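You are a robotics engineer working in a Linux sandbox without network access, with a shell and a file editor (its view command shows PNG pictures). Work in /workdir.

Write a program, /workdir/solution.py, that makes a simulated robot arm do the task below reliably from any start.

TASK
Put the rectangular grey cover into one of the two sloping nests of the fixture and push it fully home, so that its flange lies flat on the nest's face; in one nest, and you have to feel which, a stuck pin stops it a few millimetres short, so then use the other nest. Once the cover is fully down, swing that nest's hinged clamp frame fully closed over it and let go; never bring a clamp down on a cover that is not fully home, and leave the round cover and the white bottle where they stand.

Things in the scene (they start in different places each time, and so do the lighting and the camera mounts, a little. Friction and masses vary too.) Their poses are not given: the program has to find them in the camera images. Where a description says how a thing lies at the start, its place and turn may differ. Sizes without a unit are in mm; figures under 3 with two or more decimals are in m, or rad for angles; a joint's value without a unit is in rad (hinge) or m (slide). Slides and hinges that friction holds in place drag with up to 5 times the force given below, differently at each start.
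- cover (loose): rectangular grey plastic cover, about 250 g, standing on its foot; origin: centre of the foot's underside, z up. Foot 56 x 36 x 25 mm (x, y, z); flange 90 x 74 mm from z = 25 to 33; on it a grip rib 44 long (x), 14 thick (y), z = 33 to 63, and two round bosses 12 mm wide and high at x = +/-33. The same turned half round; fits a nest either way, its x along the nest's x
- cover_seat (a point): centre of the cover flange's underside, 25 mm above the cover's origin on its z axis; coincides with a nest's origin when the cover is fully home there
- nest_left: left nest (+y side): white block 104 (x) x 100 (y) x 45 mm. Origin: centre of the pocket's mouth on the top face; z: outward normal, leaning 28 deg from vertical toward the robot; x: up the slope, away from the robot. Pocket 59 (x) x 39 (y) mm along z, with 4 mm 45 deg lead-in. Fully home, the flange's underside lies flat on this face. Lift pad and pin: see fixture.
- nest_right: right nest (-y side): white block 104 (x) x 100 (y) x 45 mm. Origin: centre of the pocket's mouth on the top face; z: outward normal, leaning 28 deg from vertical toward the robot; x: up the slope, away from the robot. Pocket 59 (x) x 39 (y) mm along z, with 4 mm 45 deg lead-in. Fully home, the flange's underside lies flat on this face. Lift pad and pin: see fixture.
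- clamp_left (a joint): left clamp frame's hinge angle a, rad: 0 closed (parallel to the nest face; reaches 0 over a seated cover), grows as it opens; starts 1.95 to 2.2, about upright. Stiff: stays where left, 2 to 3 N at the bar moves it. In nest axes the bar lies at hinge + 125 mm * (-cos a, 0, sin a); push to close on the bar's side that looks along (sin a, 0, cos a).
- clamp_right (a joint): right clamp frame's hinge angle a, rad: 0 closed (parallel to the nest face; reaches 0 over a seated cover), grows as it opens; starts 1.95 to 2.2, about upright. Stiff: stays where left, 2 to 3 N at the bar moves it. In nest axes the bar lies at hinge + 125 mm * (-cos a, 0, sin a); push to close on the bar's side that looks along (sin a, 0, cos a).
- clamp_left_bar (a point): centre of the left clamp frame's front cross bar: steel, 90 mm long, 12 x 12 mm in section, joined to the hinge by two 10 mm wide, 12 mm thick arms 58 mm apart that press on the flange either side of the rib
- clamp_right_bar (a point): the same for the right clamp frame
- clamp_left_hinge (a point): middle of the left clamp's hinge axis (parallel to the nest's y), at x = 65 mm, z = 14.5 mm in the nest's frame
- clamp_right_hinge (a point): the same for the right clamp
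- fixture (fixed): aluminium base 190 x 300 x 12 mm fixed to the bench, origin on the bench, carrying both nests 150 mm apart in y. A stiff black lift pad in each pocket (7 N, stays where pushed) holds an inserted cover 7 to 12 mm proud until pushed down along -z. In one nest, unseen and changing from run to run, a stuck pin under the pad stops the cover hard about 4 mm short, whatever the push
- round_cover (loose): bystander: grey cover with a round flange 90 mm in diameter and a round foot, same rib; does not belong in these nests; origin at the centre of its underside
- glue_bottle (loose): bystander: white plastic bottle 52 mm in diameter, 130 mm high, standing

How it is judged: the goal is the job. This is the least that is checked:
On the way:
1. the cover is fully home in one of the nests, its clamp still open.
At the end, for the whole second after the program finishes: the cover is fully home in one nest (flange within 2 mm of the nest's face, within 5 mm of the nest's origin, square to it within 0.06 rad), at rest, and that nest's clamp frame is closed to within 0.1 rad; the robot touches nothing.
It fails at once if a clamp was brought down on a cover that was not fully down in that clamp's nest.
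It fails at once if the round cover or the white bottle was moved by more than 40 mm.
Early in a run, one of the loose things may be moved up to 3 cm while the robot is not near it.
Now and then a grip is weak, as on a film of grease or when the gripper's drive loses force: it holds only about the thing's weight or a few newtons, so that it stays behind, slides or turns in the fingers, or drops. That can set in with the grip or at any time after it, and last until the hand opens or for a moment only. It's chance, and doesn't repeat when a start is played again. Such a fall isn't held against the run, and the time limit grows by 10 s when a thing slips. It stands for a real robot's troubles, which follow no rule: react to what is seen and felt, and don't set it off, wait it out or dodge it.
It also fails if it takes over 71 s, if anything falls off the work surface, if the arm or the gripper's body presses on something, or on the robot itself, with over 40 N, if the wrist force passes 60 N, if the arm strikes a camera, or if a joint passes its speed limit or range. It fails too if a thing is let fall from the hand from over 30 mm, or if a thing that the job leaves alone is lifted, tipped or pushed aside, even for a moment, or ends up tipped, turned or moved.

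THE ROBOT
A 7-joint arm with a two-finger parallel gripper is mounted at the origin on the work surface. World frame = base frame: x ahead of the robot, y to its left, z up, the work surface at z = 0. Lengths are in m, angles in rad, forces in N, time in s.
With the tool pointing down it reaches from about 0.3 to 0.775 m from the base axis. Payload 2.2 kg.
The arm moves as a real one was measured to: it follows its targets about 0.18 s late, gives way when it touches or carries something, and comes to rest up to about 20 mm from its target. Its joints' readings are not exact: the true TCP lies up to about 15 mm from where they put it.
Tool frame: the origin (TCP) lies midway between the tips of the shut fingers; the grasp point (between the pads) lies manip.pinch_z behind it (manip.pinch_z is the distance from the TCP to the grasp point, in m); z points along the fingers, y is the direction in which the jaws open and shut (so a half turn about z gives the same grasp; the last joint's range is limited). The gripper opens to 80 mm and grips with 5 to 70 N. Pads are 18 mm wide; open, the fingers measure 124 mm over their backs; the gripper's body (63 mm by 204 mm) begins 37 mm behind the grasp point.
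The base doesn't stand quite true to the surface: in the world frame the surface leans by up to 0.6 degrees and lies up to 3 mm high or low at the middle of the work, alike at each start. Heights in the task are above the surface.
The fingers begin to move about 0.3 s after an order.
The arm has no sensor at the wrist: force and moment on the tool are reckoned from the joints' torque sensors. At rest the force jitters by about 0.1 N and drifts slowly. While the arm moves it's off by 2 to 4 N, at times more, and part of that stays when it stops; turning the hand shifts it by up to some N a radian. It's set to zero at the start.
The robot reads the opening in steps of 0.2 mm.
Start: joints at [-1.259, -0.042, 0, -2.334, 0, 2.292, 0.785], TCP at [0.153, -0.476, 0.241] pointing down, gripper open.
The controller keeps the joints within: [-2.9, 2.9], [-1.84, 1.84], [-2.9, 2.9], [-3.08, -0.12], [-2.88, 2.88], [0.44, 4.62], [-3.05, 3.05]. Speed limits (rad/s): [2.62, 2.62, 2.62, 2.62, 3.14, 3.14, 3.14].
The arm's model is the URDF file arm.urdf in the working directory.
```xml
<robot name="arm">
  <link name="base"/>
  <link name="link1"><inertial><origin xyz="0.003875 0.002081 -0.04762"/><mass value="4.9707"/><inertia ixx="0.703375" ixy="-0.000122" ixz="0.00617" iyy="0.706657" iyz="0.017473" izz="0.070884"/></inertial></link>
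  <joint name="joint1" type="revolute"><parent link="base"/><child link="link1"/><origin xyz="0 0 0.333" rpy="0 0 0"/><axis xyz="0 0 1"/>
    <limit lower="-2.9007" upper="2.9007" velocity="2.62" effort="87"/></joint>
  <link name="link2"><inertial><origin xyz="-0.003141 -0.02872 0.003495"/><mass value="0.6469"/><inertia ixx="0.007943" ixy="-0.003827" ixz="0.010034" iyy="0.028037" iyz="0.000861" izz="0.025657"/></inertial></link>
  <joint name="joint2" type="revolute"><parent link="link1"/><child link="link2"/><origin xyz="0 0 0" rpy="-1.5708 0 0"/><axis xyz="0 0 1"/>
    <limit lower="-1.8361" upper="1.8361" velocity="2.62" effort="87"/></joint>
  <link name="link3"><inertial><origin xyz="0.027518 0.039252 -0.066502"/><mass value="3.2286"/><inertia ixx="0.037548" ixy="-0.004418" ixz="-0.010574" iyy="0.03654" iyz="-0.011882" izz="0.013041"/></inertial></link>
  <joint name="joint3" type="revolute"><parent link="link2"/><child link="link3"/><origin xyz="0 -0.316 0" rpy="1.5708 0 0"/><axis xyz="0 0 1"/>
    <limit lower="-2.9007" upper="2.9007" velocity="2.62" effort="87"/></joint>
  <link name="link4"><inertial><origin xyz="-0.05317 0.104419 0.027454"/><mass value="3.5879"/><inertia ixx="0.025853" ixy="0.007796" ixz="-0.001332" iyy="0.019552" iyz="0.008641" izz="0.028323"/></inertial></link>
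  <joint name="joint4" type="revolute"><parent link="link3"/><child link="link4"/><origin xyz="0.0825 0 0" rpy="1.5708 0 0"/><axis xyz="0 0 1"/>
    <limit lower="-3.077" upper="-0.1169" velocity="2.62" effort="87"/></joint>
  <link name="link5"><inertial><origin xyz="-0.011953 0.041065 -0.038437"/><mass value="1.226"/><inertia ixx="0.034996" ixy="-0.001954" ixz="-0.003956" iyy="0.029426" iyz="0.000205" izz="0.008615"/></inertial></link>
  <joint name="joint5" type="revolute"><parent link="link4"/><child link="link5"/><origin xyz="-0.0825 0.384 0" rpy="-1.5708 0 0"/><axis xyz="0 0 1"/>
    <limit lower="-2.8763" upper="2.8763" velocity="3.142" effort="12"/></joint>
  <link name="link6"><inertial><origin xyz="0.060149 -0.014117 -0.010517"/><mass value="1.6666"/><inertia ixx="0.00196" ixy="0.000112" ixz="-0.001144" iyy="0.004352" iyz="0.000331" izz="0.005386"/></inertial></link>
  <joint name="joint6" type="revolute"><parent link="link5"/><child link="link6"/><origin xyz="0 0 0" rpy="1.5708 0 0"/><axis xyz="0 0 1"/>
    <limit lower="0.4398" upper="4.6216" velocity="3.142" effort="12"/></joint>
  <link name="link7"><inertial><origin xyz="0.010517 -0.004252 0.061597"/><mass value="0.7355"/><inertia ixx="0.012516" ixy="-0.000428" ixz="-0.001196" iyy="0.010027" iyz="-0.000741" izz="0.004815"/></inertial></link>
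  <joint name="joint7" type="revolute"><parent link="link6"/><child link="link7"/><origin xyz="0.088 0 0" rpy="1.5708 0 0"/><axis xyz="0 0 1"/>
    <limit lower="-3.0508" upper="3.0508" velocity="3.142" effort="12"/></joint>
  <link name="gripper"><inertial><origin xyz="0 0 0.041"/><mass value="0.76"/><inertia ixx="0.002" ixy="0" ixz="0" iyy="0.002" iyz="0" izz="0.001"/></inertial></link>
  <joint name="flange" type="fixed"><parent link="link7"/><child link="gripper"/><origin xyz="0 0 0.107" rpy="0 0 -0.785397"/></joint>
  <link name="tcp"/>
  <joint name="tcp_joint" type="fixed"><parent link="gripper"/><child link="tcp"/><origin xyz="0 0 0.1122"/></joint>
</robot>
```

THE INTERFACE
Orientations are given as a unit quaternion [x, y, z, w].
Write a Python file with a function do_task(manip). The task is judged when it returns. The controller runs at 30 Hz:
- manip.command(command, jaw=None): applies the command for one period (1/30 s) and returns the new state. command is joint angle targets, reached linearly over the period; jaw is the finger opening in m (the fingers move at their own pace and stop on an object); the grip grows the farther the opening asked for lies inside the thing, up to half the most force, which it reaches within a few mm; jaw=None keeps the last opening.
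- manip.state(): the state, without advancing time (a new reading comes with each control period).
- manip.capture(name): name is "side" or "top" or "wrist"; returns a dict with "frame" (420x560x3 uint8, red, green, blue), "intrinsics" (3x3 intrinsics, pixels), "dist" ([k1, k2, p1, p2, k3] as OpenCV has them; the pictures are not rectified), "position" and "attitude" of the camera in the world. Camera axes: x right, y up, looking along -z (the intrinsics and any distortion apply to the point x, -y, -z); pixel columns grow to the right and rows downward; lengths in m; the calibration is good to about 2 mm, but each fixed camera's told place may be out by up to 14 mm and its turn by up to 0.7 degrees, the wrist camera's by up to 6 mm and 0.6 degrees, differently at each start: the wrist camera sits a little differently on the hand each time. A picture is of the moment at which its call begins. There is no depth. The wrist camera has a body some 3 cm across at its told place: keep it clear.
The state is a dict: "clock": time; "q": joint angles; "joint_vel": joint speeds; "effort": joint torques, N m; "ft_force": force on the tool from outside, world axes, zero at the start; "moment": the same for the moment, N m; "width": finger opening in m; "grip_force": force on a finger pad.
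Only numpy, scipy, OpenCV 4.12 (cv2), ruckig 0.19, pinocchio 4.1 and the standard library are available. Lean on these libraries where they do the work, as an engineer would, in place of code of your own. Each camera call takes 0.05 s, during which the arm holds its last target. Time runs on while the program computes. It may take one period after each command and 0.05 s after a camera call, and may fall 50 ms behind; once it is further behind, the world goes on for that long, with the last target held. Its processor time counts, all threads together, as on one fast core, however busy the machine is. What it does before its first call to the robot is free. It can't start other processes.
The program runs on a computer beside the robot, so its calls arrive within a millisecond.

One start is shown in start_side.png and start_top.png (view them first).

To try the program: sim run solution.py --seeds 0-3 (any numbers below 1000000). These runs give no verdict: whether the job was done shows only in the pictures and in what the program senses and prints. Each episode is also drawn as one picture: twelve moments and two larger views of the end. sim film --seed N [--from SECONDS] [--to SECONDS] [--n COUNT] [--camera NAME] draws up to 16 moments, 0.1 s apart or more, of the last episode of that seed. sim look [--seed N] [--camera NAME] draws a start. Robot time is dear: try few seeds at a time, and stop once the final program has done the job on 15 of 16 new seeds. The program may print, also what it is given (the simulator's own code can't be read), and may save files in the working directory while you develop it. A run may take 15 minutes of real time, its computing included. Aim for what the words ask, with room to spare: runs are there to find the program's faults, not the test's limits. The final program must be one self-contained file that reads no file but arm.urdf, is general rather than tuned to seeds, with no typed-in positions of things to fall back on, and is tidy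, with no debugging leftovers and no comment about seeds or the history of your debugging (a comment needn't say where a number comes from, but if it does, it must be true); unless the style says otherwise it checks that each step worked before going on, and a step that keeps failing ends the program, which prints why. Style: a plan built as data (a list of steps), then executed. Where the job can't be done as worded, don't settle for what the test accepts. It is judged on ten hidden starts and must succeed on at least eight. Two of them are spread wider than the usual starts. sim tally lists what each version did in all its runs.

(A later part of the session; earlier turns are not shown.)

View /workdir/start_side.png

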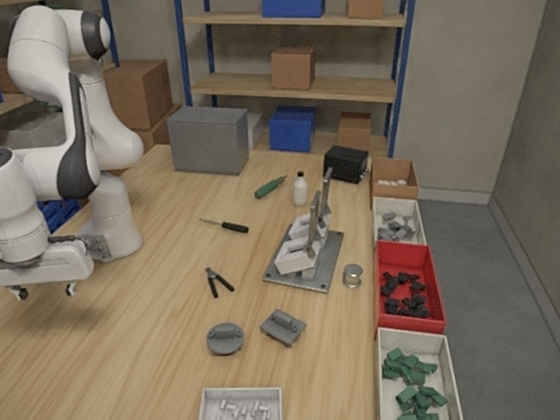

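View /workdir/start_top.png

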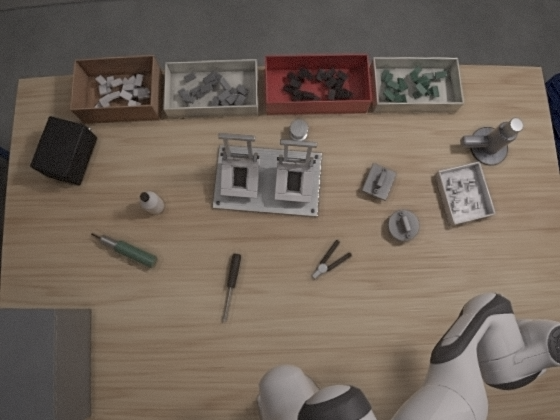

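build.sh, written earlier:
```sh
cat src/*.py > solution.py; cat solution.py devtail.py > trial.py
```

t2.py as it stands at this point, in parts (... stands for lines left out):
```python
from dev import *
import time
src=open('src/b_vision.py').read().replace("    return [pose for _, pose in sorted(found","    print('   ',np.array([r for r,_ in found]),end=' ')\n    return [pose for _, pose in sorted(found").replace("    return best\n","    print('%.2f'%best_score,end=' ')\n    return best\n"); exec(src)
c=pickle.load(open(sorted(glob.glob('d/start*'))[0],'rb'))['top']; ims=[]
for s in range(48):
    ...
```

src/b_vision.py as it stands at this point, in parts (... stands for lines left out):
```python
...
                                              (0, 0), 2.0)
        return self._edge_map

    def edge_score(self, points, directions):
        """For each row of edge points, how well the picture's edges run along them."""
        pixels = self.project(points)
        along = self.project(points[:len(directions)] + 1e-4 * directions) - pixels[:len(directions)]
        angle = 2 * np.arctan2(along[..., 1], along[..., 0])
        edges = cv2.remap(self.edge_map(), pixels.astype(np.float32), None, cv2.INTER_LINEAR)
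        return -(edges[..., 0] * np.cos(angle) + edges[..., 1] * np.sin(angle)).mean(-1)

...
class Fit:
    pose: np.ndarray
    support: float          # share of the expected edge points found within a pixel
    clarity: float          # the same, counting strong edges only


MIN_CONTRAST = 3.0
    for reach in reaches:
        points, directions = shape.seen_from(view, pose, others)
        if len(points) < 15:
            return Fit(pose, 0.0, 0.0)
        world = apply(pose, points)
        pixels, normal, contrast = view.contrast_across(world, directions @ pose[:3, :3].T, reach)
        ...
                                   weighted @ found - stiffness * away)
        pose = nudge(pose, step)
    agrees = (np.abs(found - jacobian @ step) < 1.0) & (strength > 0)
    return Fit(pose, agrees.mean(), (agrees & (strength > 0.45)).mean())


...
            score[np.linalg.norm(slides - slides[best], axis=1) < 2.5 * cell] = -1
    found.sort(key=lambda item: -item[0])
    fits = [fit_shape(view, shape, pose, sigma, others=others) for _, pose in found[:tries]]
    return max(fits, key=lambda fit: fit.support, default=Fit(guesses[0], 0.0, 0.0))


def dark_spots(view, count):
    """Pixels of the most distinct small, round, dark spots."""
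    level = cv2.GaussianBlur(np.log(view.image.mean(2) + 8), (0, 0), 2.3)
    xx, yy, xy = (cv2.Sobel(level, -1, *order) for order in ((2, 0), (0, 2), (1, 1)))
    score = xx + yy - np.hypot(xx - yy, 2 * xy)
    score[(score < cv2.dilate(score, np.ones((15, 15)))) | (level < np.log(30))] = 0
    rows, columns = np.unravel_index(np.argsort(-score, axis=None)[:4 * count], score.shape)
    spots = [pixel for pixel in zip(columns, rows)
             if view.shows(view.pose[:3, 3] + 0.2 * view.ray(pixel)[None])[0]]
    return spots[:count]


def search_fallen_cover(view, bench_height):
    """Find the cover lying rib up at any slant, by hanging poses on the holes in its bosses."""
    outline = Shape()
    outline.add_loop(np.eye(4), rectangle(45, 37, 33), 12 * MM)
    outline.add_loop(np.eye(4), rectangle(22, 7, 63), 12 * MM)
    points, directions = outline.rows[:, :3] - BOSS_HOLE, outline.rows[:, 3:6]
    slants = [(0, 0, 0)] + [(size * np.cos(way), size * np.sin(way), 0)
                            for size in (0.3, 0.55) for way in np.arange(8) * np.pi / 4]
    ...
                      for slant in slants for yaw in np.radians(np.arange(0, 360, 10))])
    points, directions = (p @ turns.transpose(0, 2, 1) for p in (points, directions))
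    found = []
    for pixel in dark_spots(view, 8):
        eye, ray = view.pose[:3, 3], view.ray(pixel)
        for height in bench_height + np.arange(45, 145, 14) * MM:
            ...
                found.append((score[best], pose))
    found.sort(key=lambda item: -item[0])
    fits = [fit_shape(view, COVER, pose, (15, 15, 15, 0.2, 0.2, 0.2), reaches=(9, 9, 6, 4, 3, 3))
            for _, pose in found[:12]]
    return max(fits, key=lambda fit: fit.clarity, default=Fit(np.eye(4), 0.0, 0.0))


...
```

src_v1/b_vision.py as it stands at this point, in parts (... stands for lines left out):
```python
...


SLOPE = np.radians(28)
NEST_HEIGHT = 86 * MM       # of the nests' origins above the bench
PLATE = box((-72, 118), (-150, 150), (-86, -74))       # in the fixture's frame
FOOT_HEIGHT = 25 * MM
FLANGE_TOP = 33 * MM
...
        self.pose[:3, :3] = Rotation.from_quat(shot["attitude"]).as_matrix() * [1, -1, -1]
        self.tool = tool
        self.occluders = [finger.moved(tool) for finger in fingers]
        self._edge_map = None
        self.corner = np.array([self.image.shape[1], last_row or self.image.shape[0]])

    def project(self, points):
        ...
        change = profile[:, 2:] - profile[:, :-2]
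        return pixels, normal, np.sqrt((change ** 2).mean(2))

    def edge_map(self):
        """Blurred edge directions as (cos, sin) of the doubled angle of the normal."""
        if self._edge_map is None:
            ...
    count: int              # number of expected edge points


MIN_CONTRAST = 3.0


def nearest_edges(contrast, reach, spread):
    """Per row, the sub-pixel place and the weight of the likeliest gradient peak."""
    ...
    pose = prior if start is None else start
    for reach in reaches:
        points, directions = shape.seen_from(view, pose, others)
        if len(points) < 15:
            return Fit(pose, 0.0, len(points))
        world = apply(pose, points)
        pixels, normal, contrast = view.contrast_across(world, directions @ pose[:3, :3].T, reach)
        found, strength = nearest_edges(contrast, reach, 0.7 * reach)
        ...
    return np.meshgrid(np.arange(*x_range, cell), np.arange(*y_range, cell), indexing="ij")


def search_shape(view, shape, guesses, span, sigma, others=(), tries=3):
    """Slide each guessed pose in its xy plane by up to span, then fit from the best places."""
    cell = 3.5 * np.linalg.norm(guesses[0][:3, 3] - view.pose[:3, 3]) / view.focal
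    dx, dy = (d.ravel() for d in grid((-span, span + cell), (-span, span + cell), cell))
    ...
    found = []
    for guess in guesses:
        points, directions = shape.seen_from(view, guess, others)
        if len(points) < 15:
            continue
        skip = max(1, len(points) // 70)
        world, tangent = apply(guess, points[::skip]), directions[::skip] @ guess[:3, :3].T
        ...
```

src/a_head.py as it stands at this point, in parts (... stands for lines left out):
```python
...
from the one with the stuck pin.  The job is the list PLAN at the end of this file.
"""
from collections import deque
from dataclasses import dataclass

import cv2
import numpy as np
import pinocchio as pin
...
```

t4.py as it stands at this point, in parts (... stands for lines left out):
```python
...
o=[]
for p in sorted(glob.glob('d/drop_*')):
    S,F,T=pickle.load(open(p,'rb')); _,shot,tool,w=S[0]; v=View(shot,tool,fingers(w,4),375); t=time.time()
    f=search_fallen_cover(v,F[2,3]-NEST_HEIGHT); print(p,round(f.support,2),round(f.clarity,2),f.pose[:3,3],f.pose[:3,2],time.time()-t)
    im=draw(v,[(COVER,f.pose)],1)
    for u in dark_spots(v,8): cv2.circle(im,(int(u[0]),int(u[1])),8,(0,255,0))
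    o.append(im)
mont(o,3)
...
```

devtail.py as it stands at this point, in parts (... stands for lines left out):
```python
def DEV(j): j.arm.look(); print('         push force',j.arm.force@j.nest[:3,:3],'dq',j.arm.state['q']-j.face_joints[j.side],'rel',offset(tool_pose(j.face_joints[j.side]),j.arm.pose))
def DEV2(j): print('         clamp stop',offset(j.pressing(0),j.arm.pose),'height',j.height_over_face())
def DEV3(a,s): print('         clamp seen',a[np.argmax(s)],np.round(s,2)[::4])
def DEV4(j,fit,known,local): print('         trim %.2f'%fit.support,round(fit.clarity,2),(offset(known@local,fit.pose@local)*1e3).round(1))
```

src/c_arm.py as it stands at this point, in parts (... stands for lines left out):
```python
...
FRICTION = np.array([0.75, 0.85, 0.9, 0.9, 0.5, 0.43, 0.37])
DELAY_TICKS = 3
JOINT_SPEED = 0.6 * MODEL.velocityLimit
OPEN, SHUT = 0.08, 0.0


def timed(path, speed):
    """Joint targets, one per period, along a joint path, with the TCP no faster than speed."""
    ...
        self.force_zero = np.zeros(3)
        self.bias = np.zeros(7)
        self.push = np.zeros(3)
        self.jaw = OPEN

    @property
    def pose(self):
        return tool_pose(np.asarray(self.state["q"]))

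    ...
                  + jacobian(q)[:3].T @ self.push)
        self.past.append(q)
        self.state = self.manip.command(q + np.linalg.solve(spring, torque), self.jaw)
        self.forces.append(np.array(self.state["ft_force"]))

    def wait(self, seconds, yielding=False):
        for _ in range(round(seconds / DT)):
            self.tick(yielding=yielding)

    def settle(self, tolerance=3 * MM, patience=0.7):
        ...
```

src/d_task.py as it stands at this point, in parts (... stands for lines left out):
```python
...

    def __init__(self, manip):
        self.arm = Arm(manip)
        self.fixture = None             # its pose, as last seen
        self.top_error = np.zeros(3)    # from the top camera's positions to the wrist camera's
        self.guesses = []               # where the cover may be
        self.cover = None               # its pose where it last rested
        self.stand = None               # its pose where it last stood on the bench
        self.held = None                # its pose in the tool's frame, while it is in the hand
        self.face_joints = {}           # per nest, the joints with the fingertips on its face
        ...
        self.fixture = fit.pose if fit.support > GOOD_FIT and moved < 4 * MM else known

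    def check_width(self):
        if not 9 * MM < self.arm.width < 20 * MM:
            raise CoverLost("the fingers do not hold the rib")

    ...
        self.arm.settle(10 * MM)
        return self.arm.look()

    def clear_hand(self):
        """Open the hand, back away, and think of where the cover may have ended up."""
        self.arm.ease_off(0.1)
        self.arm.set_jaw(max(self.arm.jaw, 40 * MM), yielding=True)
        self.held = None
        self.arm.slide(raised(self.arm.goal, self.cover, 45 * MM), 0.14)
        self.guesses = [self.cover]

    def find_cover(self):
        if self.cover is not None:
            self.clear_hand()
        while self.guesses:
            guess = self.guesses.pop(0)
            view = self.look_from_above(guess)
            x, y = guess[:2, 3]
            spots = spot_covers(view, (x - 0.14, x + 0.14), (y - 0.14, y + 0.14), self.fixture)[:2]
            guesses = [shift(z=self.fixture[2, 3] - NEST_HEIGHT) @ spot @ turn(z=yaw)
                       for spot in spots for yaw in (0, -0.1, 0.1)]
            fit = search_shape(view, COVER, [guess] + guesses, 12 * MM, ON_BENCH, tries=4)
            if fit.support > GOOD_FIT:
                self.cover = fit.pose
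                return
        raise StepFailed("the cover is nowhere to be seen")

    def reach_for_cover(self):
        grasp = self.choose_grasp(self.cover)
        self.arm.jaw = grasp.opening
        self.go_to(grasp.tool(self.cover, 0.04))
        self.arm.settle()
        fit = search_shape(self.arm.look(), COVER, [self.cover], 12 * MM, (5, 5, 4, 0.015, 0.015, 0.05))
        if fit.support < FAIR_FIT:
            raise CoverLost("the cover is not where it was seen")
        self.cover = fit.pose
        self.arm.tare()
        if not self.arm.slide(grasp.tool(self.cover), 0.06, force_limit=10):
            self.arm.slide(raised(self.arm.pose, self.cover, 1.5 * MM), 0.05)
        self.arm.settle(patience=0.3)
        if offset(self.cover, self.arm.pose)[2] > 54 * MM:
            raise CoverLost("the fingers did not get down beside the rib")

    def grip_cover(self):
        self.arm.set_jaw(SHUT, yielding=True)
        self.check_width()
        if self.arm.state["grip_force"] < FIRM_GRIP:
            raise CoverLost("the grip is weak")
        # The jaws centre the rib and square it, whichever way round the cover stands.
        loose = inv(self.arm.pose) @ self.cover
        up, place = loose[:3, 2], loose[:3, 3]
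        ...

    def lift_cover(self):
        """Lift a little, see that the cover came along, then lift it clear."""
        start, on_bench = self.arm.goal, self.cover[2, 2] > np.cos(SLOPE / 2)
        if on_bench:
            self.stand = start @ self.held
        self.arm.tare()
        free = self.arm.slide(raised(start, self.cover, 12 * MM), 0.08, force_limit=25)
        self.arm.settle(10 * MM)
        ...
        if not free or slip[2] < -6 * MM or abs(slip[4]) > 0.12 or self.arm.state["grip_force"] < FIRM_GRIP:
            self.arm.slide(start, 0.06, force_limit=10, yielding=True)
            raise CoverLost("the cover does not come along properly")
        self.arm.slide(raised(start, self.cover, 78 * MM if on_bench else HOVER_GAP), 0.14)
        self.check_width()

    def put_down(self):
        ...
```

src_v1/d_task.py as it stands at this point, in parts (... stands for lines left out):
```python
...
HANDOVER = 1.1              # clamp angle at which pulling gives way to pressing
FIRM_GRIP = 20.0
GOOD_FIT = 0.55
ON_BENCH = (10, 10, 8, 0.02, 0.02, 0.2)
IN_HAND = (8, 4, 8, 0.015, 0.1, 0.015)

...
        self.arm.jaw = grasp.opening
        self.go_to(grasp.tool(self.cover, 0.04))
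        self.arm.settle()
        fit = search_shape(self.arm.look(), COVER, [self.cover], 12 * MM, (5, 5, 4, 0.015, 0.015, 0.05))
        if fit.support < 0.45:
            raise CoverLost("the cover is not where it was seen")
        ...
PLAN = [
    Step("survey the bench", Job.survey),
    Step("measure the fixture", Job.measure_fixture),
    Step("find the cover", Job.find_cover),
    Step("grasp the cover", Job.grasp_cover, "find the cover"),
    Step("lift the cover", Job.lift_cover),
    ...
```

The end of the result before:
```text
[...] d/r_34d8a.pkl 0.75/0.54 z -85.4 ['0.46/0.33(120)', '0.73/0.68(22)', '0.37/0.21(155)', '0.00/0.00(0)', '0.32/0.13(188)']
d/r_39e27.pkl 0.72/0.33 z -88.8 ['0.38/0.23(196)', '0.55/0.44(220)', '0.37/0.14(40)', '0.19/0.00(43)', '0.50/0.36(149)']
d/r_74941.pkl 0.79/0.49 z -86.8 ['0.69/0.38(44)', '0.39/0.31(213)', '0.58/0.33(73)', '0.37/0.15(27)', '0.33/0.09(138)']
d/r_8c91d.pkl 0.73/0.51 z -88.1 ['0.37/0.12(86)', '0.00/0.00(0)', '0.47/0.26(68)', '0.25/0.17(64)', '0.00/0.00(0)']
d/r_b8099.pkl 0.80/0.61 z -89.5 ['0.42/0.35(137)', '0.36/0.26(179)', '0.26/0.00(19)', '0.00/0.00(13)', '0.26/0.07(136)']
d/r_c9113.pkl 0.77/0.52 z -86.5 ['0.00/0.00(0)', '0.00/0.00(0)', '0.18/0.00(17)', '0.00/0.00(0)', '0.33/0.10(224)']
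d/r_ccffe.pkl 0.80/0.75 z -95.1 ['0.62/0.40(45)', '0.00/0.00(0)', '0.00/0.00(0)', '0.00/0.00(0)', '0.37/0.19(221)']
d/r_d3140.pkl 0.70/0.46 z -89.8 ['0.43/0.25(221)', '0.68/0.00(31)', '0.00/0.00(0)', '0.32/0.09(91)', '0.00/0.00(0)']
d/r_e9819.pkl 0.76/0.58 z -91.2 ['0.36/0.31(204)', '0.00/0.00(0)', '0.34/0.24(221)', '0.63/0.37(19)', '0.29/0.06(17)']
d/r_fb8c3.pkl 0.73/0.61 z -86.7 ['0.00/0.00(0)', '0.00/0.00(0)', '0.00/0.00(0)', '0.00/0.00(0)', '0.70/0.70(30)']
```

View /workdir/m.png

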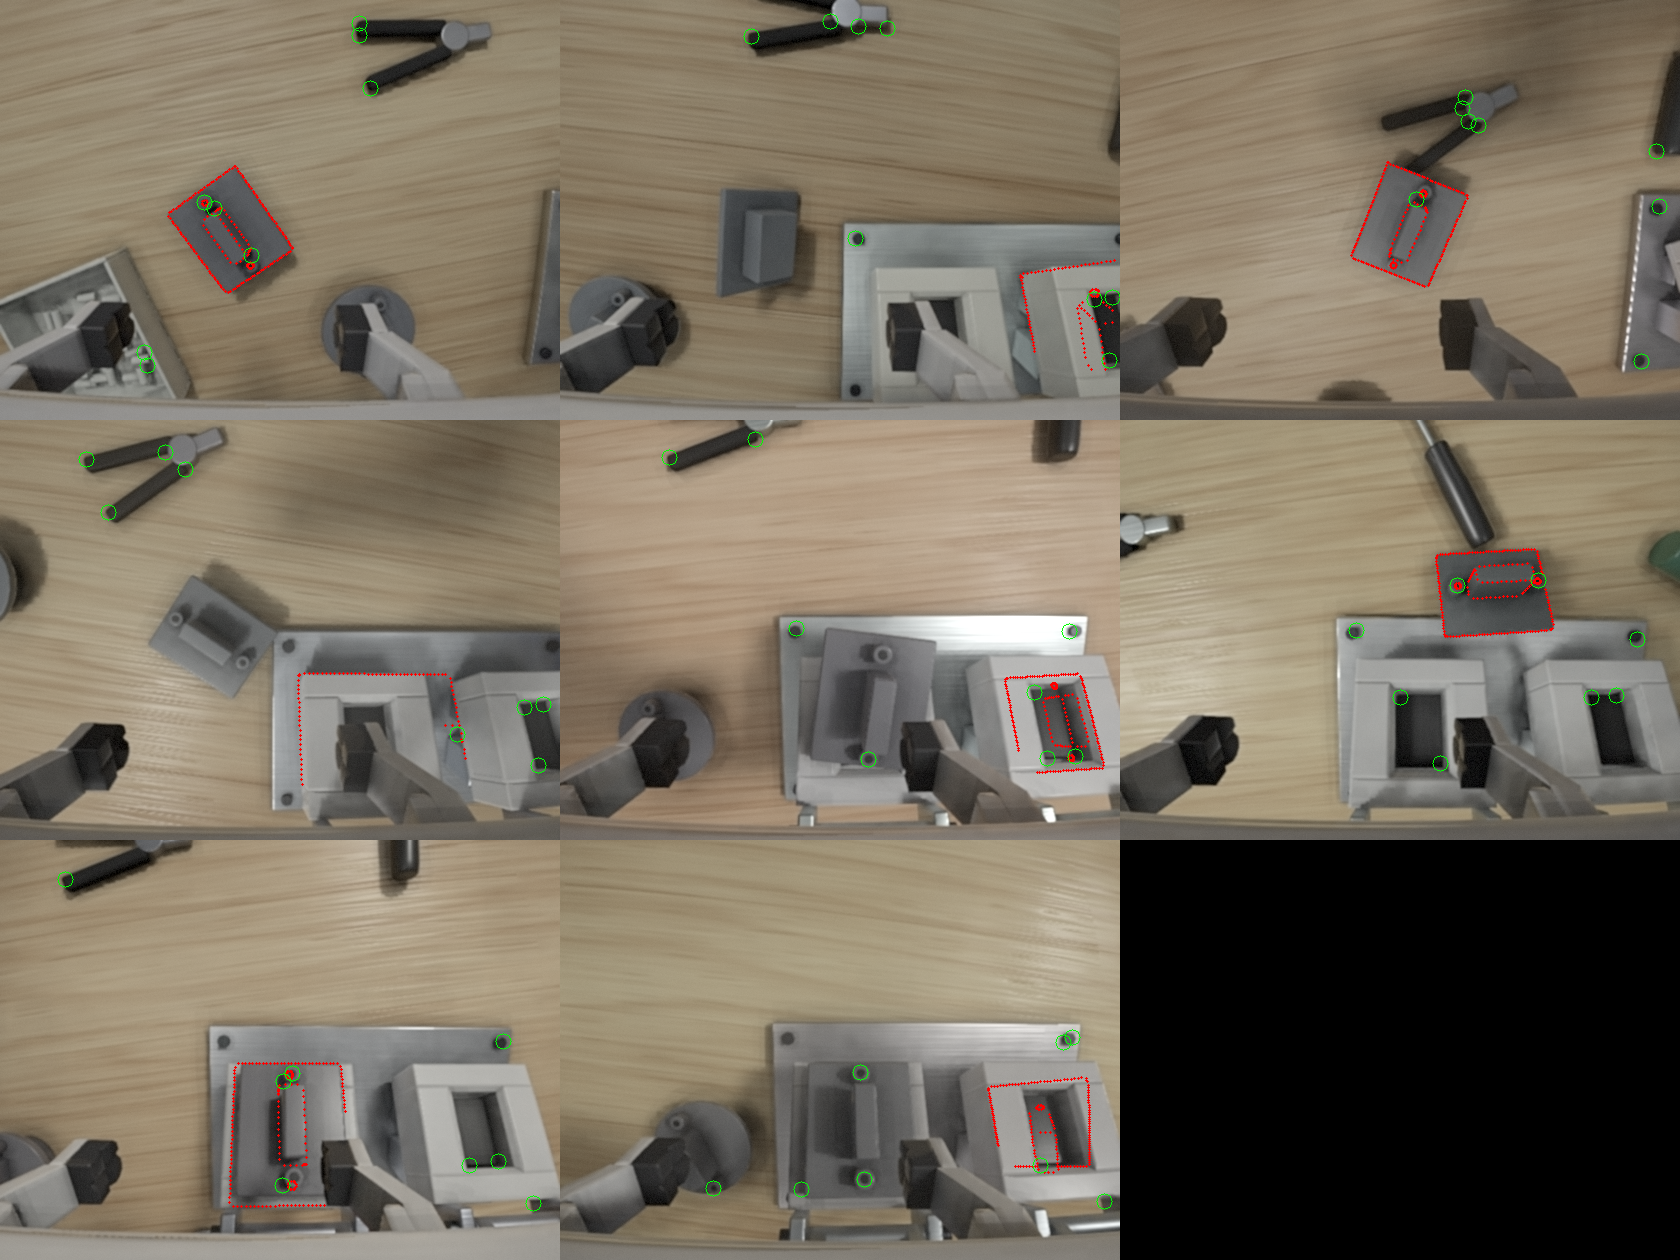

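```bash
cd /workdir; python - <<'E'
s=open('src/b_vision.py').read()
def rep(a,b):
    global s
    assert s.count(a)>=1,a
    s=s.replace(a,b)
rep('''    clarity: float          # the same, counting strong edges only
''','')
rep("return Fit(pose, 0.0, 0.0)","return Fit(pose, 0.0)")
rep("return Fit(pose, agrees.mean(), (agrees & (strength > 0.45)).mean())","return Fit(pose, agrees.sum() / max(len(points), MIN_POINTS))")
rep("MIN_CONTRAST = 3.0\n","MIN_CONTRAST = 3.0\nMIN_POINTS = 100            # a pose that shows fewer edge points than this is not fully trusted\n")
rep("others=(), tries=3):\n    \"\"\"Slide","others=(), tries=3):\n    \"\"\"Slide")
rep("        if len(points) < 15:\n            continue\n        skip","        if len(points) < MIN_POINTS / 2:\n            continue\n        skip")
rep("Fit(guesses[0], 0.0, 0.0))","Fit(guesses[0], 0.0))")
rep("        self._edge_map = None\n","")
i=s.index("    def edge_map(self)"); j=s.index("    def edge_score")
s=s[:i]+'''    @cached_property
    def edge_map(self):
        """Blurred edge directions as (cos, sin) of the doubled angle of the normal."""
        smooth = cv2.GaussianBlur(self.image, (0, 0), 1.0)
        gx = cv2.Sobel(smooth, -1, 1, 0, scale=0.125)
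        gy = cv2.Sobel(smooth, -1, 0, 1, scale=0.125)
        xx, yy, xy = (cv2.transform(p, np.ones((1, 3))) for p in (gx * gx, gy * gy, gx * gy))
        size = xx + yy + 30
        return cv2.GaussianBlur(cv2.merge([(xx - yy) / size, 2 * xy / size]), (0, 0), 2.0)

    @cached_property
    def hole_map(self):
        """How much darker each pixel is than the darkest part of a small ring around it."""
        level = cv2.GaussianBlur(np.log(self.image.mean(2) + 15), (0, 0), 0.9)
        rings = [cv2.circle(np.zeros((17, 17), np.uint8), (8, 8), radius, 1) for radius in (4, 5, 6, 8)]
        return np.max([cv2.erode(level, ring) for ring in rings], 0) - level

'''+s[j:]
rep("self.edge_map()","self.edge_map")
i=s.index("def dark_spots"); j=s.index("def search_fallen")
s=s[:i]+'''def dark_spots(view, count):
    """Pixels of the most distinct small, round, dark spots."""
    score = cv2.GaussianBlur(np.maximum(view.hole_map, 0), (0, 0), 1.0)
    rows, columns = np.nonzero((score > 0.02) & (score == cv2.dilate(score, np.ones((11, 11)))))
    order = np.argsort(-score[rows, columns])[:4 * count]
    return [pixel for pixel in zip(columns[order], rows[order])
            if view.shows(view.pose[:3, 3] + 0.2 * view.ray(pixel)[None])[0]][:count]


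def cover_rating(view, fit):
    """A fit's support, raised for each boss's hole that is where it should be; 0 without any."""
    holes = apply(fit.pose, [BOSS_HOLE, BOSS_HOLE * (-1, 1, 1)])
    pixels = np.rint(view.project(holes[view.shows(holes)])).astype(int)
    seen = sum(view.hole_map[y - 2:y + 3, x - 2:x + 3].max() > 0.05 for x, y in pixels)
    return fit.support + 0.1 * (seen - 1) if seen else 0.0


'''+s[j:]
rep("key=lambda fit: fit.clarity, default=Fit(np.eye(4), 0.0, 0.0))","key=lambda fit: cover_rating(view, fit), default=Fit(np.eye(4), 0.0))")
rep("in dark_spots(view, 8)","in dark_spots(view, 10)")
rep("found[:12]","found[:20]")
open('src/b_vision.py','w').write(s)
s=open('src/a_head.py').read()
rep("import dataclass\n","import dataclass\nfrom functools import cached_property\n")
open('src/a_head.py','w').write(s)
E
sed -i 's/round(f.clarity,2)/"%.2f"%cover_rating(view,f) if n=="COVER" else ""/; s/round(fit.clarity,2),//' devtail.py
sed -i 's/\([fgh]\)\.clarity/cover_rating(v,\1)/g; s/dark_spots(v,8)/dark_spots(v,10)/' t4.py
cat >> t4.py <<'E'
    print('    holes',[tuple(round(float(mkview(f).hole_map[y-2:y+3,x-2:x+3].max()),2) for x,y in np.rint(mkview(f).project(apply(f['pose'],[BOSS_HOLE,BOSS_HOLE*(-1,1,1)]))).astype(int).clip(3,415)) for f in [f for f in F if f['shape']=='COVER'][:2]])
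E
python t4.py
```

View /workdir/m.png

```text
d/drop_177.pkl 0.9 1.0 [ 0.468 -0.374  0.004] [-0.017  0.008  1.   ] 0.8763041496276855
d/drop_311.pkl 0.76 0.76 [ 0.548 -0.063  0.112] [-0.499  0.016  0.867] 0.8019907474517822
d/drop_377.pkl 0.88 0.88 [ 0.409 -0.178  0.01 ] [ 0.003 -0.019  1.   ] 0.7465877532958984
d/drop_512.pkl 0.8 0.9 [ 0.457 -0.062  0.008] [-0.086  0.047  0.995] 0.8070414066314697
d/drop_746.pkl 0.75 0.85 [ 0.569 -0.04   0.075] [-0.067  0.035  0.997] 0.7457642555236816
d/drop_875.pkl 0.85 0.95 [0.425 0.198 0.011] [-0.408  0.032  0.913] 0.7180085182189941
d/drop_984.pkl 0.82 0.92 [ 0.622 -0.043  0.072] [-0.48   0.077  0.874] 0.7039272785186768
d/drop_989.pkl 0.78 0.88 [ 0.614 -0.131  0.077] [-0.486 -0.078  0.871] 0.7101407051086426
d/r_0db9b.pkl 0.83/0.93 z -88.9 ['0.35/0.00(207)', '0.37/0.00(219)', '0.00/0.00(21)', '0.32/0.00(92)', '0.18/0.00(44)']
    holes [(0.49, 0.45), (0.4, 0.44)]
d/r_194ec.pkl 0.65/0.75 z -84.9 ['0.00/0.00(19)', '0.00/0.00(8)', '0.47/0.00(182)', '0.00/0.00(0)', '0.00/0.00(0)']
    holes [(0.5, 0.46), (0.47, 0.4)]
d/r_1d8fc.pkl 0.62/0.72 z -89.2 ['0.00/0.00(11)', '0.37/0.00(95)', '0.00/0.00(0)', '0.00/0.00(0)', '0.35/0.00(147)']
    holes [(0.31, 0.33), (0.37, 0.43)]
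d/r_2004c.pkl 0.73/0.83 z -85.1 ['0.00/0.00(10)', '0.00/0.00(0)', '0.00/0.00(29)', '0.00/0.00(0)', '0.00/0.00(0)']
    holes [(0.28, 0.25), (0.29, 0.22)]
d/r_27641.pkl 0.77/0.87 z -87.3 ['0.41/0.00(217)', '0.32/0.00(167)', '0.00/0.00(0)', '0.00/0.00(0)', '0.00/0.00(0)']
    holes [(0.49, 0.55), (0.34, 0.35)]
d/r_300a5.pkl 0.77/0.87 z -86.7 ['0.00/0.00(31)', '0.00/0.00(0)', '0.00/0.00(0)', '0.00/0.00(0)', '0.42/0.52(188)']
    holes [(0.06, 0.08), (0.3, 0.08)]
d/r_34d8a.pkl 0.75/0.85 z -85.4 ['0.46/0.00(120)', '0.00/0.00(18)', '0.37/0.00(155)', '0.00/0.00(0)', '0.32/0.00(188)']
    holes [(0.3, 0.27), (0.22, 0.29)]
d/r_39e27.pkl 0.72/0.82 z -88.8 ['0.38/0.00(196)', '0.55/0.00(220)', '0.35/0.00(68)', '0.00/0.00(3)', '0.50/0.00(149)']
    holes [(0.4, 0.33), (0.27, 0.28)]
d/r_74941.pkl 0.79/0.89 z -86.8 ['0.44/0.00(73)', '0.39/0.00(213)', '0.42/0.42(73)', '0.00/0.00(15)', '0.33/0.00(138)']
    holes [(0.49, 0.43), (0.47, 0.45)]
d/r_8c91d.pkl 0.73/0.83 z -88.1 ['0.33/0.33(91)', '0.00/0.00(0)', '0.32/0.00(68)', '0.16/0.00(64)', '0.00/0.00(0)']
    holes [(0.33, 0.36), (0.46, 0.35)]
d/r_b8099.pkl 0.80/0.90 z -89.5 ['0.42/0.00(137)', '0.36/0.00(179)', '0.00/0.00(12)', '0.00/0.00(7)', '0.26/0.00(136)']
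    holes [(0.28, 0.3), (0.29, 0.33)]
d/r_c9113.pkl 0.77/0.87 z -86.5 ['0.00/0.00(0)', '0.00/0.00(0)', '0.00/0.00(20)', '0.00/0.00(0)', '0.33/0.00(224)']
    holes [(0.44, 0.29), (0.43, 0.38)]
d/r_ccffe.pkl 0.80/0.00 z -95.1 ['0.00/0.00(31)', '0.00/0.00(0)', '0.00/0.00(0)', '0.00/0.00(0)', '0.37/0.47(221)']
    holes [(0.04, -0.01), (0.21, -0.06)]
d/r_d3140.pkl 0.70/0.80 z -89.8 ['0.43/0.00(221)', '0.21/0.00(27)', '0.00/0.00(0)', '0.29/0.00(91)', '0.00/0.00(0)']
    holes [(0.31, 0.22), (0.24, 0.26)]
d/r_e9819.pkl 0.76/0.86 z -91.2 ['0.36/0.00(204)', '0.00/0.00(0)', '0.34/0.00(221)', '0.24/0.00(60)', '0.00/0.00(22)']
    holes [(0.39, 0.48), (0.35, 0.43)]
d/r_fb8c3.pkl 0.73/0.83 z -86.7 ['0.00/0.00(0)', '0.00/0.00(0)', '0.00/0.00(0)', '0.00/0.00(0)', '0.00/0.00(22)']
    holes [(0.33, 0.29), (0.29, 0.43)]
```

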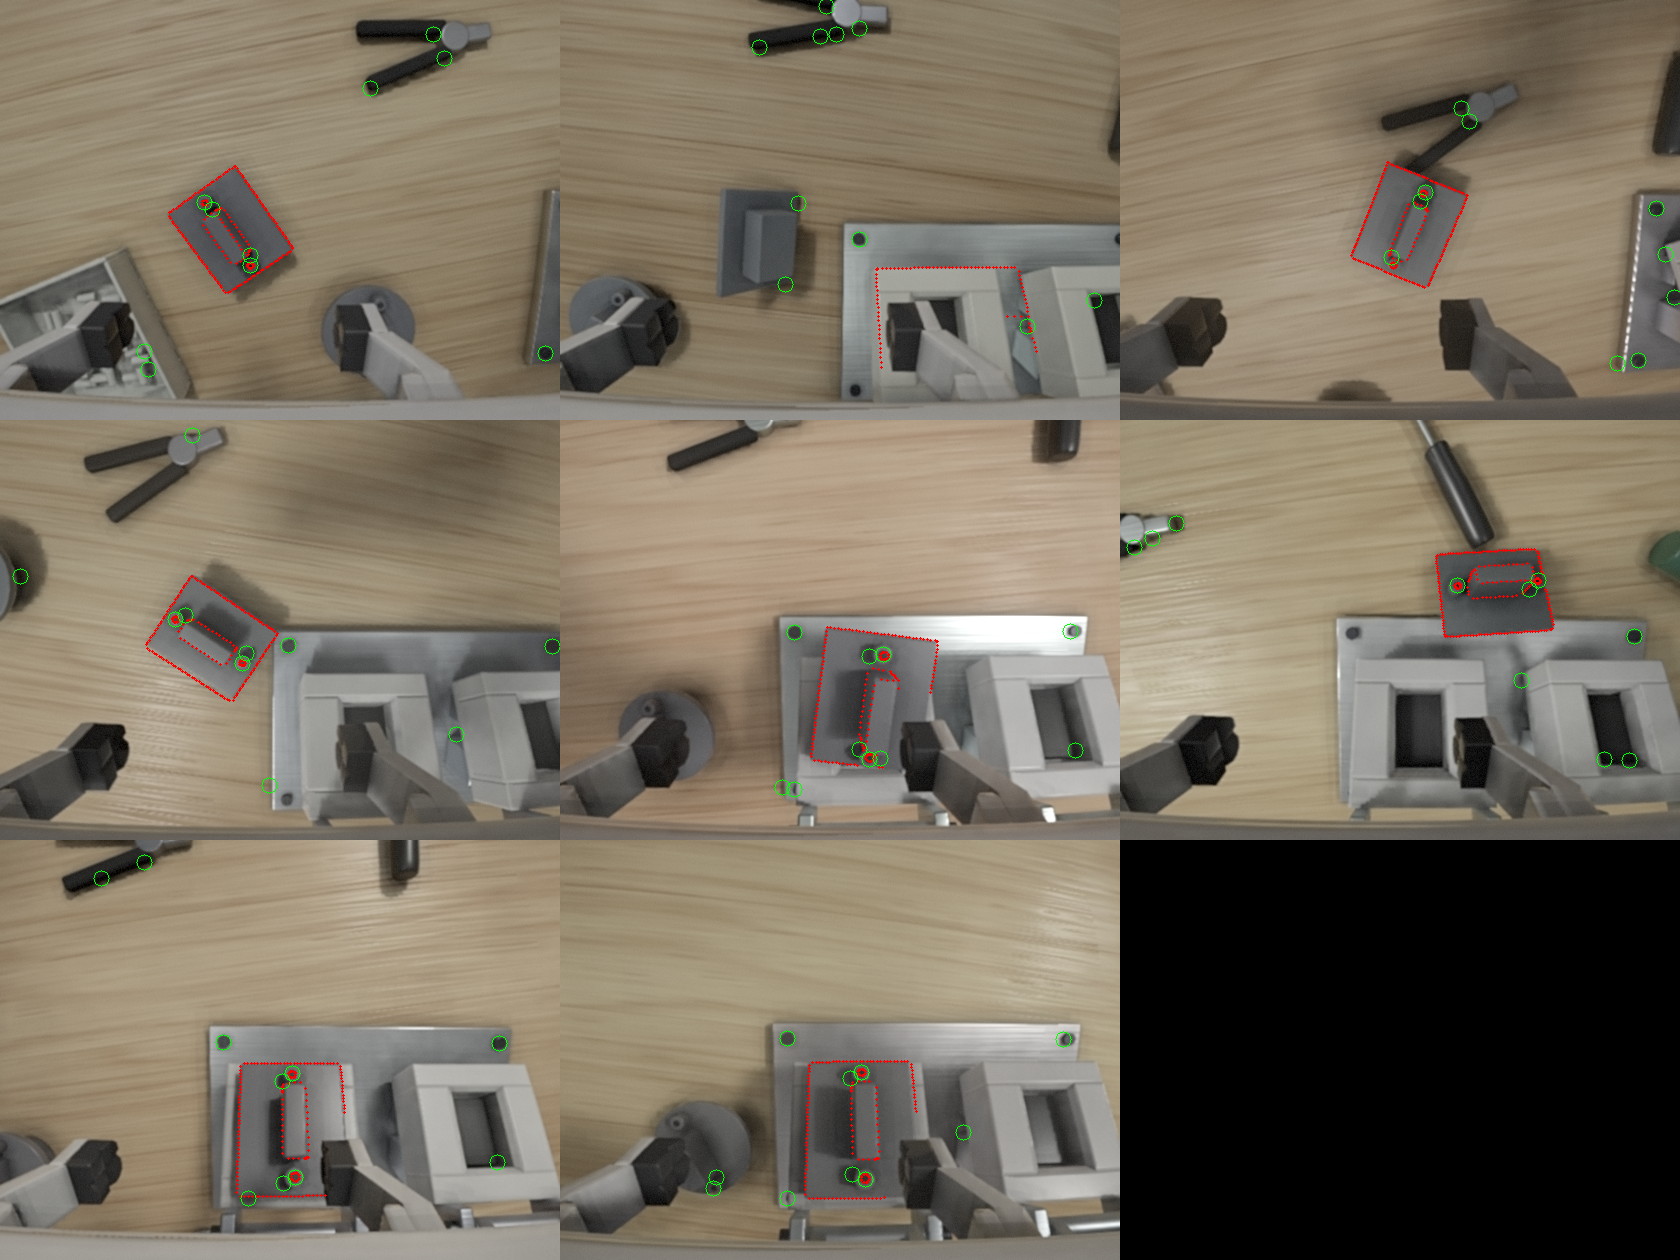

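```bash
cd /workdir; python - <<'E'
s=open('src/b_vision.py').read()
def rep(a,b):
    global s
    assert s.count(a)>=1,a
    s=s.replace(a,b)
rep('''should be; 0 without any."""
''','''should be."""
    if not view.shows(apply(fit.pose, [(0, 0, 63 * MM)]))[0]:
        return 0.0
''')
rep("    return fit.support + 0.1 * (seen - 1) if seen else 0.0","    return fit.support + 0.1 * seen")
rep("NEST_HEIGHT = 86","NEST_HEIGHT = 87"); rep("(-86, -74)","(-87, -75)")
open('src/b_vision.py','w').write(s)

s=open('src/c_arm.py').read()
rep('''        self.jaw = OPEN

''','''        self.jaw = OPEN
        self.last_gripping = self.pose      # where the fingers last had something between them

''')
rep('''        self.forces.append(np.array(self.state["ft_force"]))

''','''        self.forces.append(np.array(self.state["ft_force"]))
        if self.width > THINNEST_GRIP:
            self.last_gripping = self.pose

''')
rep("OPEN, SHUT = 0.08, 0.0\n","OPEN, SHUT = 0.08, 0.0\nTHINNEST_GRIP = 9 * MM\n")
open('src/c_arm.py','w').write(s)

s=open('src/d_task.py').read()
rep("if not 9 * MM < self.arm.width","if not THINNEST_GRIP < self.arm.width")
i=s.index("    def clear_hand"); j=s.index("    def reach_for_cover")
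s=s[:i]+'''    def clear_hand(self):
        """Open the hand, back away, and think of where the cover may have ended up."""
        lost_at = self.arm.last_gripping[:2, 3]
        if np.linalg.norm(lost_at - self.cover[:2, 3]) < 0.05:
            self.guesses = [self.cover]
        else:
            self.guesses = [shift(*lost_at, 0.03) @ turn(z=heading(self.fixture))]
        self.cover = self.held = None
        self.arm.ease_off(0.1)
        self.arm.set_jaw(max(self.arm.jaw, 40 * MM), yielding=True)
        self.arm.slide(self.arm.goal @ shift(z=-45 * MM), 0.14)

    def search_bench(self):
        """Move out of the top camera's way and look for the cover again."""
        self.travel(self.start_joints)
        self.arm.settle(10 * MM)
        seen_from_top = shift(*-self.top_error) @ self.fixture
        spots = spot_covers(self.arm.look("top"), BENCH_X, BENCH_Y, seen_from_top)
        self.guesses = [shift(*self.top_error) @ spot for spot in spots[:2]]

    def identify_cover(self, view, guess):
        """The cover's pose if the picture shows it: as guessed, standing nearby, or fallen."""
        x, y = guess[:2, 3]
        bench = self.fixture[2, 3] - NEST_HEIGHT
        spots = spot_covers(view, (x - 0.14, x + 0.14), (y - 0.14, y + 0.14), self.fixture)[:2]
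        standing = [shift(z=bench) @ spot @ turn(z=yaw) for spot in spots for yaw in (0, -0.1, 0.1)]
        fit = search_shape(view, COVER, [guess] + standing, 12 * MM, RESTING, tries=4)
        rating = cover_rating(view, fit)
        if rating < 0.82:
            fallen = search_fallen_cover(view, bench)
            if cover_rating(view, fallen) > max(0.8, rating + 0.05):
                return fallen.pose
        return fit.pose if rating > 0.68 else None

    def find_cover(self):
        if self.cover is not None:
            self.clear_hand()
        if not self.guesses:
            self.search_bench()
        while self.guesses and self.cover is None:
            guess = self.guesses.pop(0)
            self.cover = self.identify_cover(self.look_from_above(guess), guess)
        if self.cover is None:
            raise StepFailed("the cover is nowhere to be seen with its rib up")

'''+s[j:]
rep("ON_BENCH = ","RESTING = ")
rep("        self.fixture = None             # its","        self.start_joints = self.arm.reference\n        self.fixture = None             # its")
rep("(5, 5, 4, 0.015, 0.015, 0.05))","(5, 5, 4, 0.02, 0.02, 0.05))")
rep('''        start, on_bench = self.arm.goal, self.cover[2, 2] > np.cos(SLOPE / 2)
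        if on_bench:
            self.stand = start @ self.held
''','''        start = self.arm.goal
        if self.stand is None:
            self.stand = start @ self.held
''')
rep('''        self.arm.slide(raised(start, self.cover, 78 * MM if on_bench else HOVER_GAP), 0.14)
''','''        place = apply(inv(self.fixture), self.cover[:3, 3])
        if place[2] > -0.04:
            clear = raised(start, self.fixture @ turn(y=-SLOPE), HOVER_GAP)
        else:
            clear = shift(z=max(-0.009 - place[2], 0.04)) @ start
        self.arm.slide(clear, 0.14)
''')
rep("# its pose where it last stood on the bench","# its pose where it first stood on the bench")
rep('Step("find the cover", Job.find_cover),','Step("find the cover", Job.find_cover, tries=2),')
open('src/d_task.py','w').write(s)
E
cat > drop.py <<'E'

# test only: slacken the grip once, at a set moment of the carry
_T=[None]; _t2=Arm.tick
def _tick2(self,*a,**k):
    if _T[0] is not None and self.state['clock']>_T[0] and self.jaw==SHUT: self.jaw=.0145; _T[0]=None; _T.append(self.state['clock'])
    if len(_T)==2 and self.state['clock']>_T[1]+.3: _T.append(0); self.jaw=SHUT
    _t2(self,*a,**k)
Arm.tick=_tick2
def _bring(self):
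    if len(_T)==1:
        k=int(abs(_SHOTS[0][1]['position'][0])*1e6)%1000/1000; _T[0]=self.arm.state['clock']-.3+1.8*k; print('drop at',k)
    Job.bring_to_nest(self)
for _s in PLAN:
    if 'bring' in _s.name: _s.action=_bring
E
sh build.sh; cat trial.py drop.py > trial2.py; sim run trial2.py --seeds 11-14
```

```text
seed 11: ran (52.14 s, 0.97 s of it while the program computed)
  peaks (forces smoothed over 0.04 s; joint_speed as a share of its limit): {'wrist_N': 43.97, 'joint_speed': 0.65}
  printed:
      0.0 s  survey the bench
      0.0 s  measure the fixture
             fit 0 FIXTURE 0.81  [31.7  8.4  6.7] [ 0.01  -0.007  0.051]
      2.5 s  feel the left nest's face
      6.7 s  measure the left nest
             fit 1 FIXTURE 0.77  [-0.2 -0.6 -1.6] [-0.003 -0.002 -0.003]
      6.8 s  feel the right nest's face
     10.7 s  measure the right nest
             fit 2 FIXTURE 0.82  [-1.8 -1.9  0.6] [-0.001 -0.006  0.008]
     10.8 s  find the cover
             fit 3 COVER 0.72 0.72 [-21.1  24.1  -7.6] [ 0.     0.012 -0.037]
     13.0 s  reach for the cover
             fit 4 COVER 0.63 0.73 [3.6 1.7 3.2] [0.002 0.006 0.003]
     15.8 s  grip the cover
     16.5 s  lift the cover
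             fit 5 COVER 0.75 0.00 [-1.2  0.5  1.2] [0.    0.013 0.002]
     18.5 s  bring it to the nest
    drop at 0.177
     20.3 s    the fingers do not hold the rib
     20.3 s  find the cover
             fit 6 COVER 0.83 1.03 [   7.7 -108.6  -27.5] [-0.007 -0.005  0.521]
     23.4 s  reach for the cover
             fit 7 COVER 0.70 0.80 [-13.7   6.5  -0.8] [ 0.009  0.011 -0.002]
     27.1 s  grip the cover
     27.8 s  lift the cover
             fit 8 COVER 0.81 0.00 [-1.2  0.5  2.4] [ 0.001  0.001 -0.003]
     29.8 s  bring it to the nest
     31.8 s  line it up
             fit 9 COVER 0.72 0.00 [-1.3  0.2  0. ] [0.001 0.032 0.002]
             trim 0.79 [-0.   0.1  0.2 -0.2 -0.6 -0.8]
     33.6 s  insert it
     35.5 s  push it home
             push force [ 4.1723  1.8564 45.1346] dq [-0.0141 -0.0267  0.0059 -0.0311 -0.0376  0.0231  0.0144] rel [ 0.0025 -0.0038 -0.0071 -0.0006 -0.0165 -0.01  ]
     38.1 s    the right nest stops the flange -0.4 mm above its face
     38.1 s  check that it is home
             trim 0.77 [ 0.3  0.3  0.1  0.1 -0.3  0.7]
             fit 10 COVER 0.66 0.86 [-1.7 -0.  -1.5] [ 0.001  0.    -0.001]
     39.1 s  pull the clamp over
     44.7 s  press the clamp shut
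     49.8 s  check the clamp
             trim 0.69 [-0.1  0.6  0.3  0.9 -0.4 -4.7]
             clamp seen 0.0 [0.63 0.51 0.39 0.31 0.27 0.28 0.1  0.07 0.   0.  ]
     50.7 s    the bar was felt -2.4 mm above its closed place
     50.7 s  done
    log ccffe
seed 12: ran (33.89 s, 2.36 s of it while the program computed)
  peaks (forces smoothed over 0.04 s; joint_speed as a share of its limit): {'wrist_N': 28.9, 'joint_speed': 0.63}
  printed:
      0.0 s  survey the bench
      0.0 s  measure the fixture
             fit 0 FIXTURE 0.66  [ 5.1 -3.9  8.6] [ 0.004 -0.001  0.066]
      2.7 s  feel the left nest's face
      7.1 s  measure the left nest
             fit 1 FIXTURE 0.69  [-1.2  0.7  0.2] [-0.004 -0.002  0.003]
      7.2 s  feel the right nest's face
     11.4 s  measure the right nest
             fit 2 FIXTURE 0.66  [-1.1 -1.5 -1. ] [ 0.005 -0.004 -0.   ]
     11.6 s  find the cover
             fit 3 COVER 0.70 0.90 [ 9.2 11.8  2. ] [0.003 0.004 0.024]
     13.2 s  reach for the cover
             fit 4 COVER 0.72 0.92 [ 0.5 -1.9 -0.3] [ 0.013  0.    -0.001]
     15.5 s  grip the cover
     16.3 s  lift the cover
             fit 5 COVER 0.69 0.69 [-0.6 -1.6 -1.8] [-0.001  0.023  0.002]
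     18.3 s  bring it to the nest
    drop at 0.875
     19.8 s  line it up
             fit 6 COVER 0.68 0.00 [ -1.5   5.3 -11. ] [-0.002  0.007 -0.004]
             trim 0.72 [-0.4  0.3 -0.1 -0.  -0.6 -0.3]
     21.3 s  insert it
     21.3 s    the fingers do not hold the rib
     21.3 s  find the cover
             fit 7 COVER 0.42 0.42 [ -5.3 -34.3 -15.6] [0.003 0.002 1.562]
     24.2 s    the cover is nowhere to be seen with its rib up
     24.2 s  find the cover
             fit 8 COVER 0.36 0.36 [-3.3  2.7 -4.7] [ 0.001  0.    -0.102]
             fit 9 COVER 0.45 0.45 [ -31.8 -134.9   -2.8] [ 0.001 -0.003 -1.086]
     32.0 s    the cover is nowhere to be seen with its rib up
    Giving up, 'find the cover' keeps failing: the cover is nowhere to be seen with its rib up
    log fb8c3
seed 13: ran (65.69 s, 1.99 s of it while the program computed)
  peaks (forces smoothed over 0.04 s; joint_speed as a share of its limit): {'wrist_N': 43.93, 'joint_speed': 0.63}
  printed:
      0.0 s  survey the bench
      0.0 s  measure the fixture
             fit 0 FIXTURE 0.74  [ -5.  -11.4   8.3] [ 0.001 -0.004  0.064]
      2.6 s  feel the left nest's face
      6.7 s  measure the left nest
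             fit 1 FIXTURE 0.79  [-1.   0.3  0. ] [ 0.002 -0.004  0.003]
      6.8 s  feel the right nest's face
     10.8 s  measure the right nest
             fit 2 FIXTURE 0.70  [-1.9 -2.6 -0.1] [-0.006  0.    -0.002]
     11.0 s  find the cover
             fit 3 COVER 0.78 0.98 [ 2.3 34.2  1.6] [ 0.004 -0.003 -0.014]
     12.6 s  reach for the cover
             fit 4 COVER 0.74 0.94 [ 0.7 -1.2 -0.5] [ 0.006 -0.006 -0.   ]
     14.9 s  grip the cover
     15.7 s  lift the cover
             fit 5 COVER 0.84 0.00 [-0.3  1.5 -0.7] [-0.005  0.018 -0.   ]
     17.6 s  bring it to the nest
    drop at 0.746
     19.1 s  line it up
     19.9 s    the fingers do not hold the rib
     19.9 s  find the cover
             fit 6 COVER 0.48 0.58 [-119.8  -22.6  -20.7] [-0.    -0.002  1.579]
     22.9 s    the cover is nowhere to be seen with its rib up
     22.9 s  find the cover
             fit 7 COVER 0.64 0.64 [  -8.6 -101.6   -1.4] [-0.009  0.003  0.002]
     28.1 s  reach for the cover
             fit 8 COVER 0.65 0.75 [-7.4 -1.   1.3] [ 0.011 -0.006  0.009]
     32.1 s  grip the cover
     32.9 s  lift the cover
             fit 9 COVER 0.64 0.00 [0.7 0.9 2. ] [-0.003 -0.028  0.011]
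     34.3 s  bring it to the nest
     37.5 s  line it up
             fit 10 COVER 0.78 0.00 [-1.2 -0.3 -5.8] [-0.001  0.038 -0.004]
             trim 0.74 [ 0.4 -0.3 -0.2 -0.   0.   0.6]
     38.5 s  insert it
     40.4 s  push it home
             push force [ 2.4573  0.2575 45.3088] dq [-0.0092 -0.0357 -0.0019 -0.0294 -0.0018  0.0033 -0.012 ] rel [ 0.0023 -0.0066 -0.0111  0.0035 -0.0096 -0.0032]
     43.1 s    the right nest stops the flange 3.4 mm above its face
     43.1 s    the cover does not go home in this nest
     43.1 s  grip the cover
     43.8 s  lift the cover
             fit 11 COVER 0.67 0.00 [-2.4  1.9 -3.9] [ 0.005  0.009 -0.004]
     45.0 s  bring it to the nest
     46.1 s  line it up
             fit 12 COVER 0.83 0.00 [1.2 0.1 0.3] [ 0.002 -0.02   0.002]
             trim 0.69 [-0.2  0.1 -0.2 -0.3  0.2  0.2]
     47.4 s  insert it
     49.3 s  push it home
             push force [ 2.1239  0.7872 45.0213] dq [-0.0179 -0.024   0.014  -0.0122 -0.0193 -0.0132  0.0167] rel [ 0.0004 -0.0021 -0.0077  0.0001  0.0024  0.0069]
     51.8 s    the left nest stops the flange -0.4 mm above its face
     51.8 s  check that it is home
             trim 0.80 [-0.1  0.  -0.1 -0.5 -0.4 -0.5]
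             fit 13 COVER 0.80 1.00 [-1.1 -0.5 -2.1] [ 0.003 -0.001 -0.004]
     52.7 s  pull the clamp over
     58.4 s  press the clamp shut
     63.3 s  check the clamp
             trim 0.66 [ 0.7  0.6 -0.3 -0.2 -0.7 -2. ]
             clamp seen 0.0 [0.6  0.5  0.4  0.32 0.28 0.26 0.07 0.07 0.   0.  ]
     64.3 s    the bar was felt -0.8 mm above its closed place
     64.3 s  done
    log 2004c
seed 14: ran (32.67 s, 2.78 s of it while the program computed)
  peaks (forces smoothed over 0.04 s; joint_speed as a share of its limit): {'wrist_N': 30.35, 'joint_speed': 0.6}
  printed:
      0.0 s  survey the bench
      0.0 s  measure the fixture
             fit 0 FIXTURE 0.69  [  4.7 -11.2   8.3] [ 0.001 -0.006  0.041]
      2.6 s  feel the left nest's face
      6.9 s  measure the left nest
             fit 1 FIXTURE 0.62  [-0.4  1.3 -1.1] [-0.006  0.    -0.005]
      7.0 s  feel the right nest's face
     11.3 s  measure the right nest
             fit 2 FIXTURE 0.73  [-0.5 -3.1 -1.1] [0.003 0.    0.007]
     11.4 s  find the cover
             fit 3 COVER 0.72 0.92 [-30.5 -18.1  -2.5] [-0.004  0.009  0.005]
     13.1 s  reach for the cover
             fit 4 COVER 0.79 0.99 [2.3 0.5 0.8] [0.003 0.006 0.008]
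     15.4 s  grip the cover
     16.1 s  lift the cover
             fit 5 COVER 0.84 0.00 [-0.9  0.5 -0. ] [ 0.001 -0.003 -0.002]
     18.0 s  bring it to the nest
    drop at 0.512
     19.6 s    the fingers do not hold the rib
     19.6 s  find the cover
             fit 6 COVER 0.42 0.42 [ -5.1 -22.1 -23.4] [-0.001 -0.001  1.559]
     22.3 s    the cover is nowhere to be seen with its rib up
     22.3 s  find the cover
             fit 7 COVER 0.38 0.38 [ 11.9 -83.1  -5. ] [ 0.006 -0.004 -1.067]
             fit 8 COVER 0.48 0.48 [-10.5  11.4  -8.1] [-0.     0.007 -1.543]
     30.6 s    the cover is nowhere to be seen with its rib up
    Giving up, 'find the cover' keeps failing: the cover is nowhere to be seen with its rib up
    log 1d8fc
seed 11 drawn, picture: /workdir/pics/film_26_11.png
seed 12 drawn, picture: /workdir/pics/film_26_12.png
seed 13 drawn, picture: /workdir/pics/film_26_13.png
seed 14 drawn, picture: /workdir/pics/film_26_14.png
4 run
```

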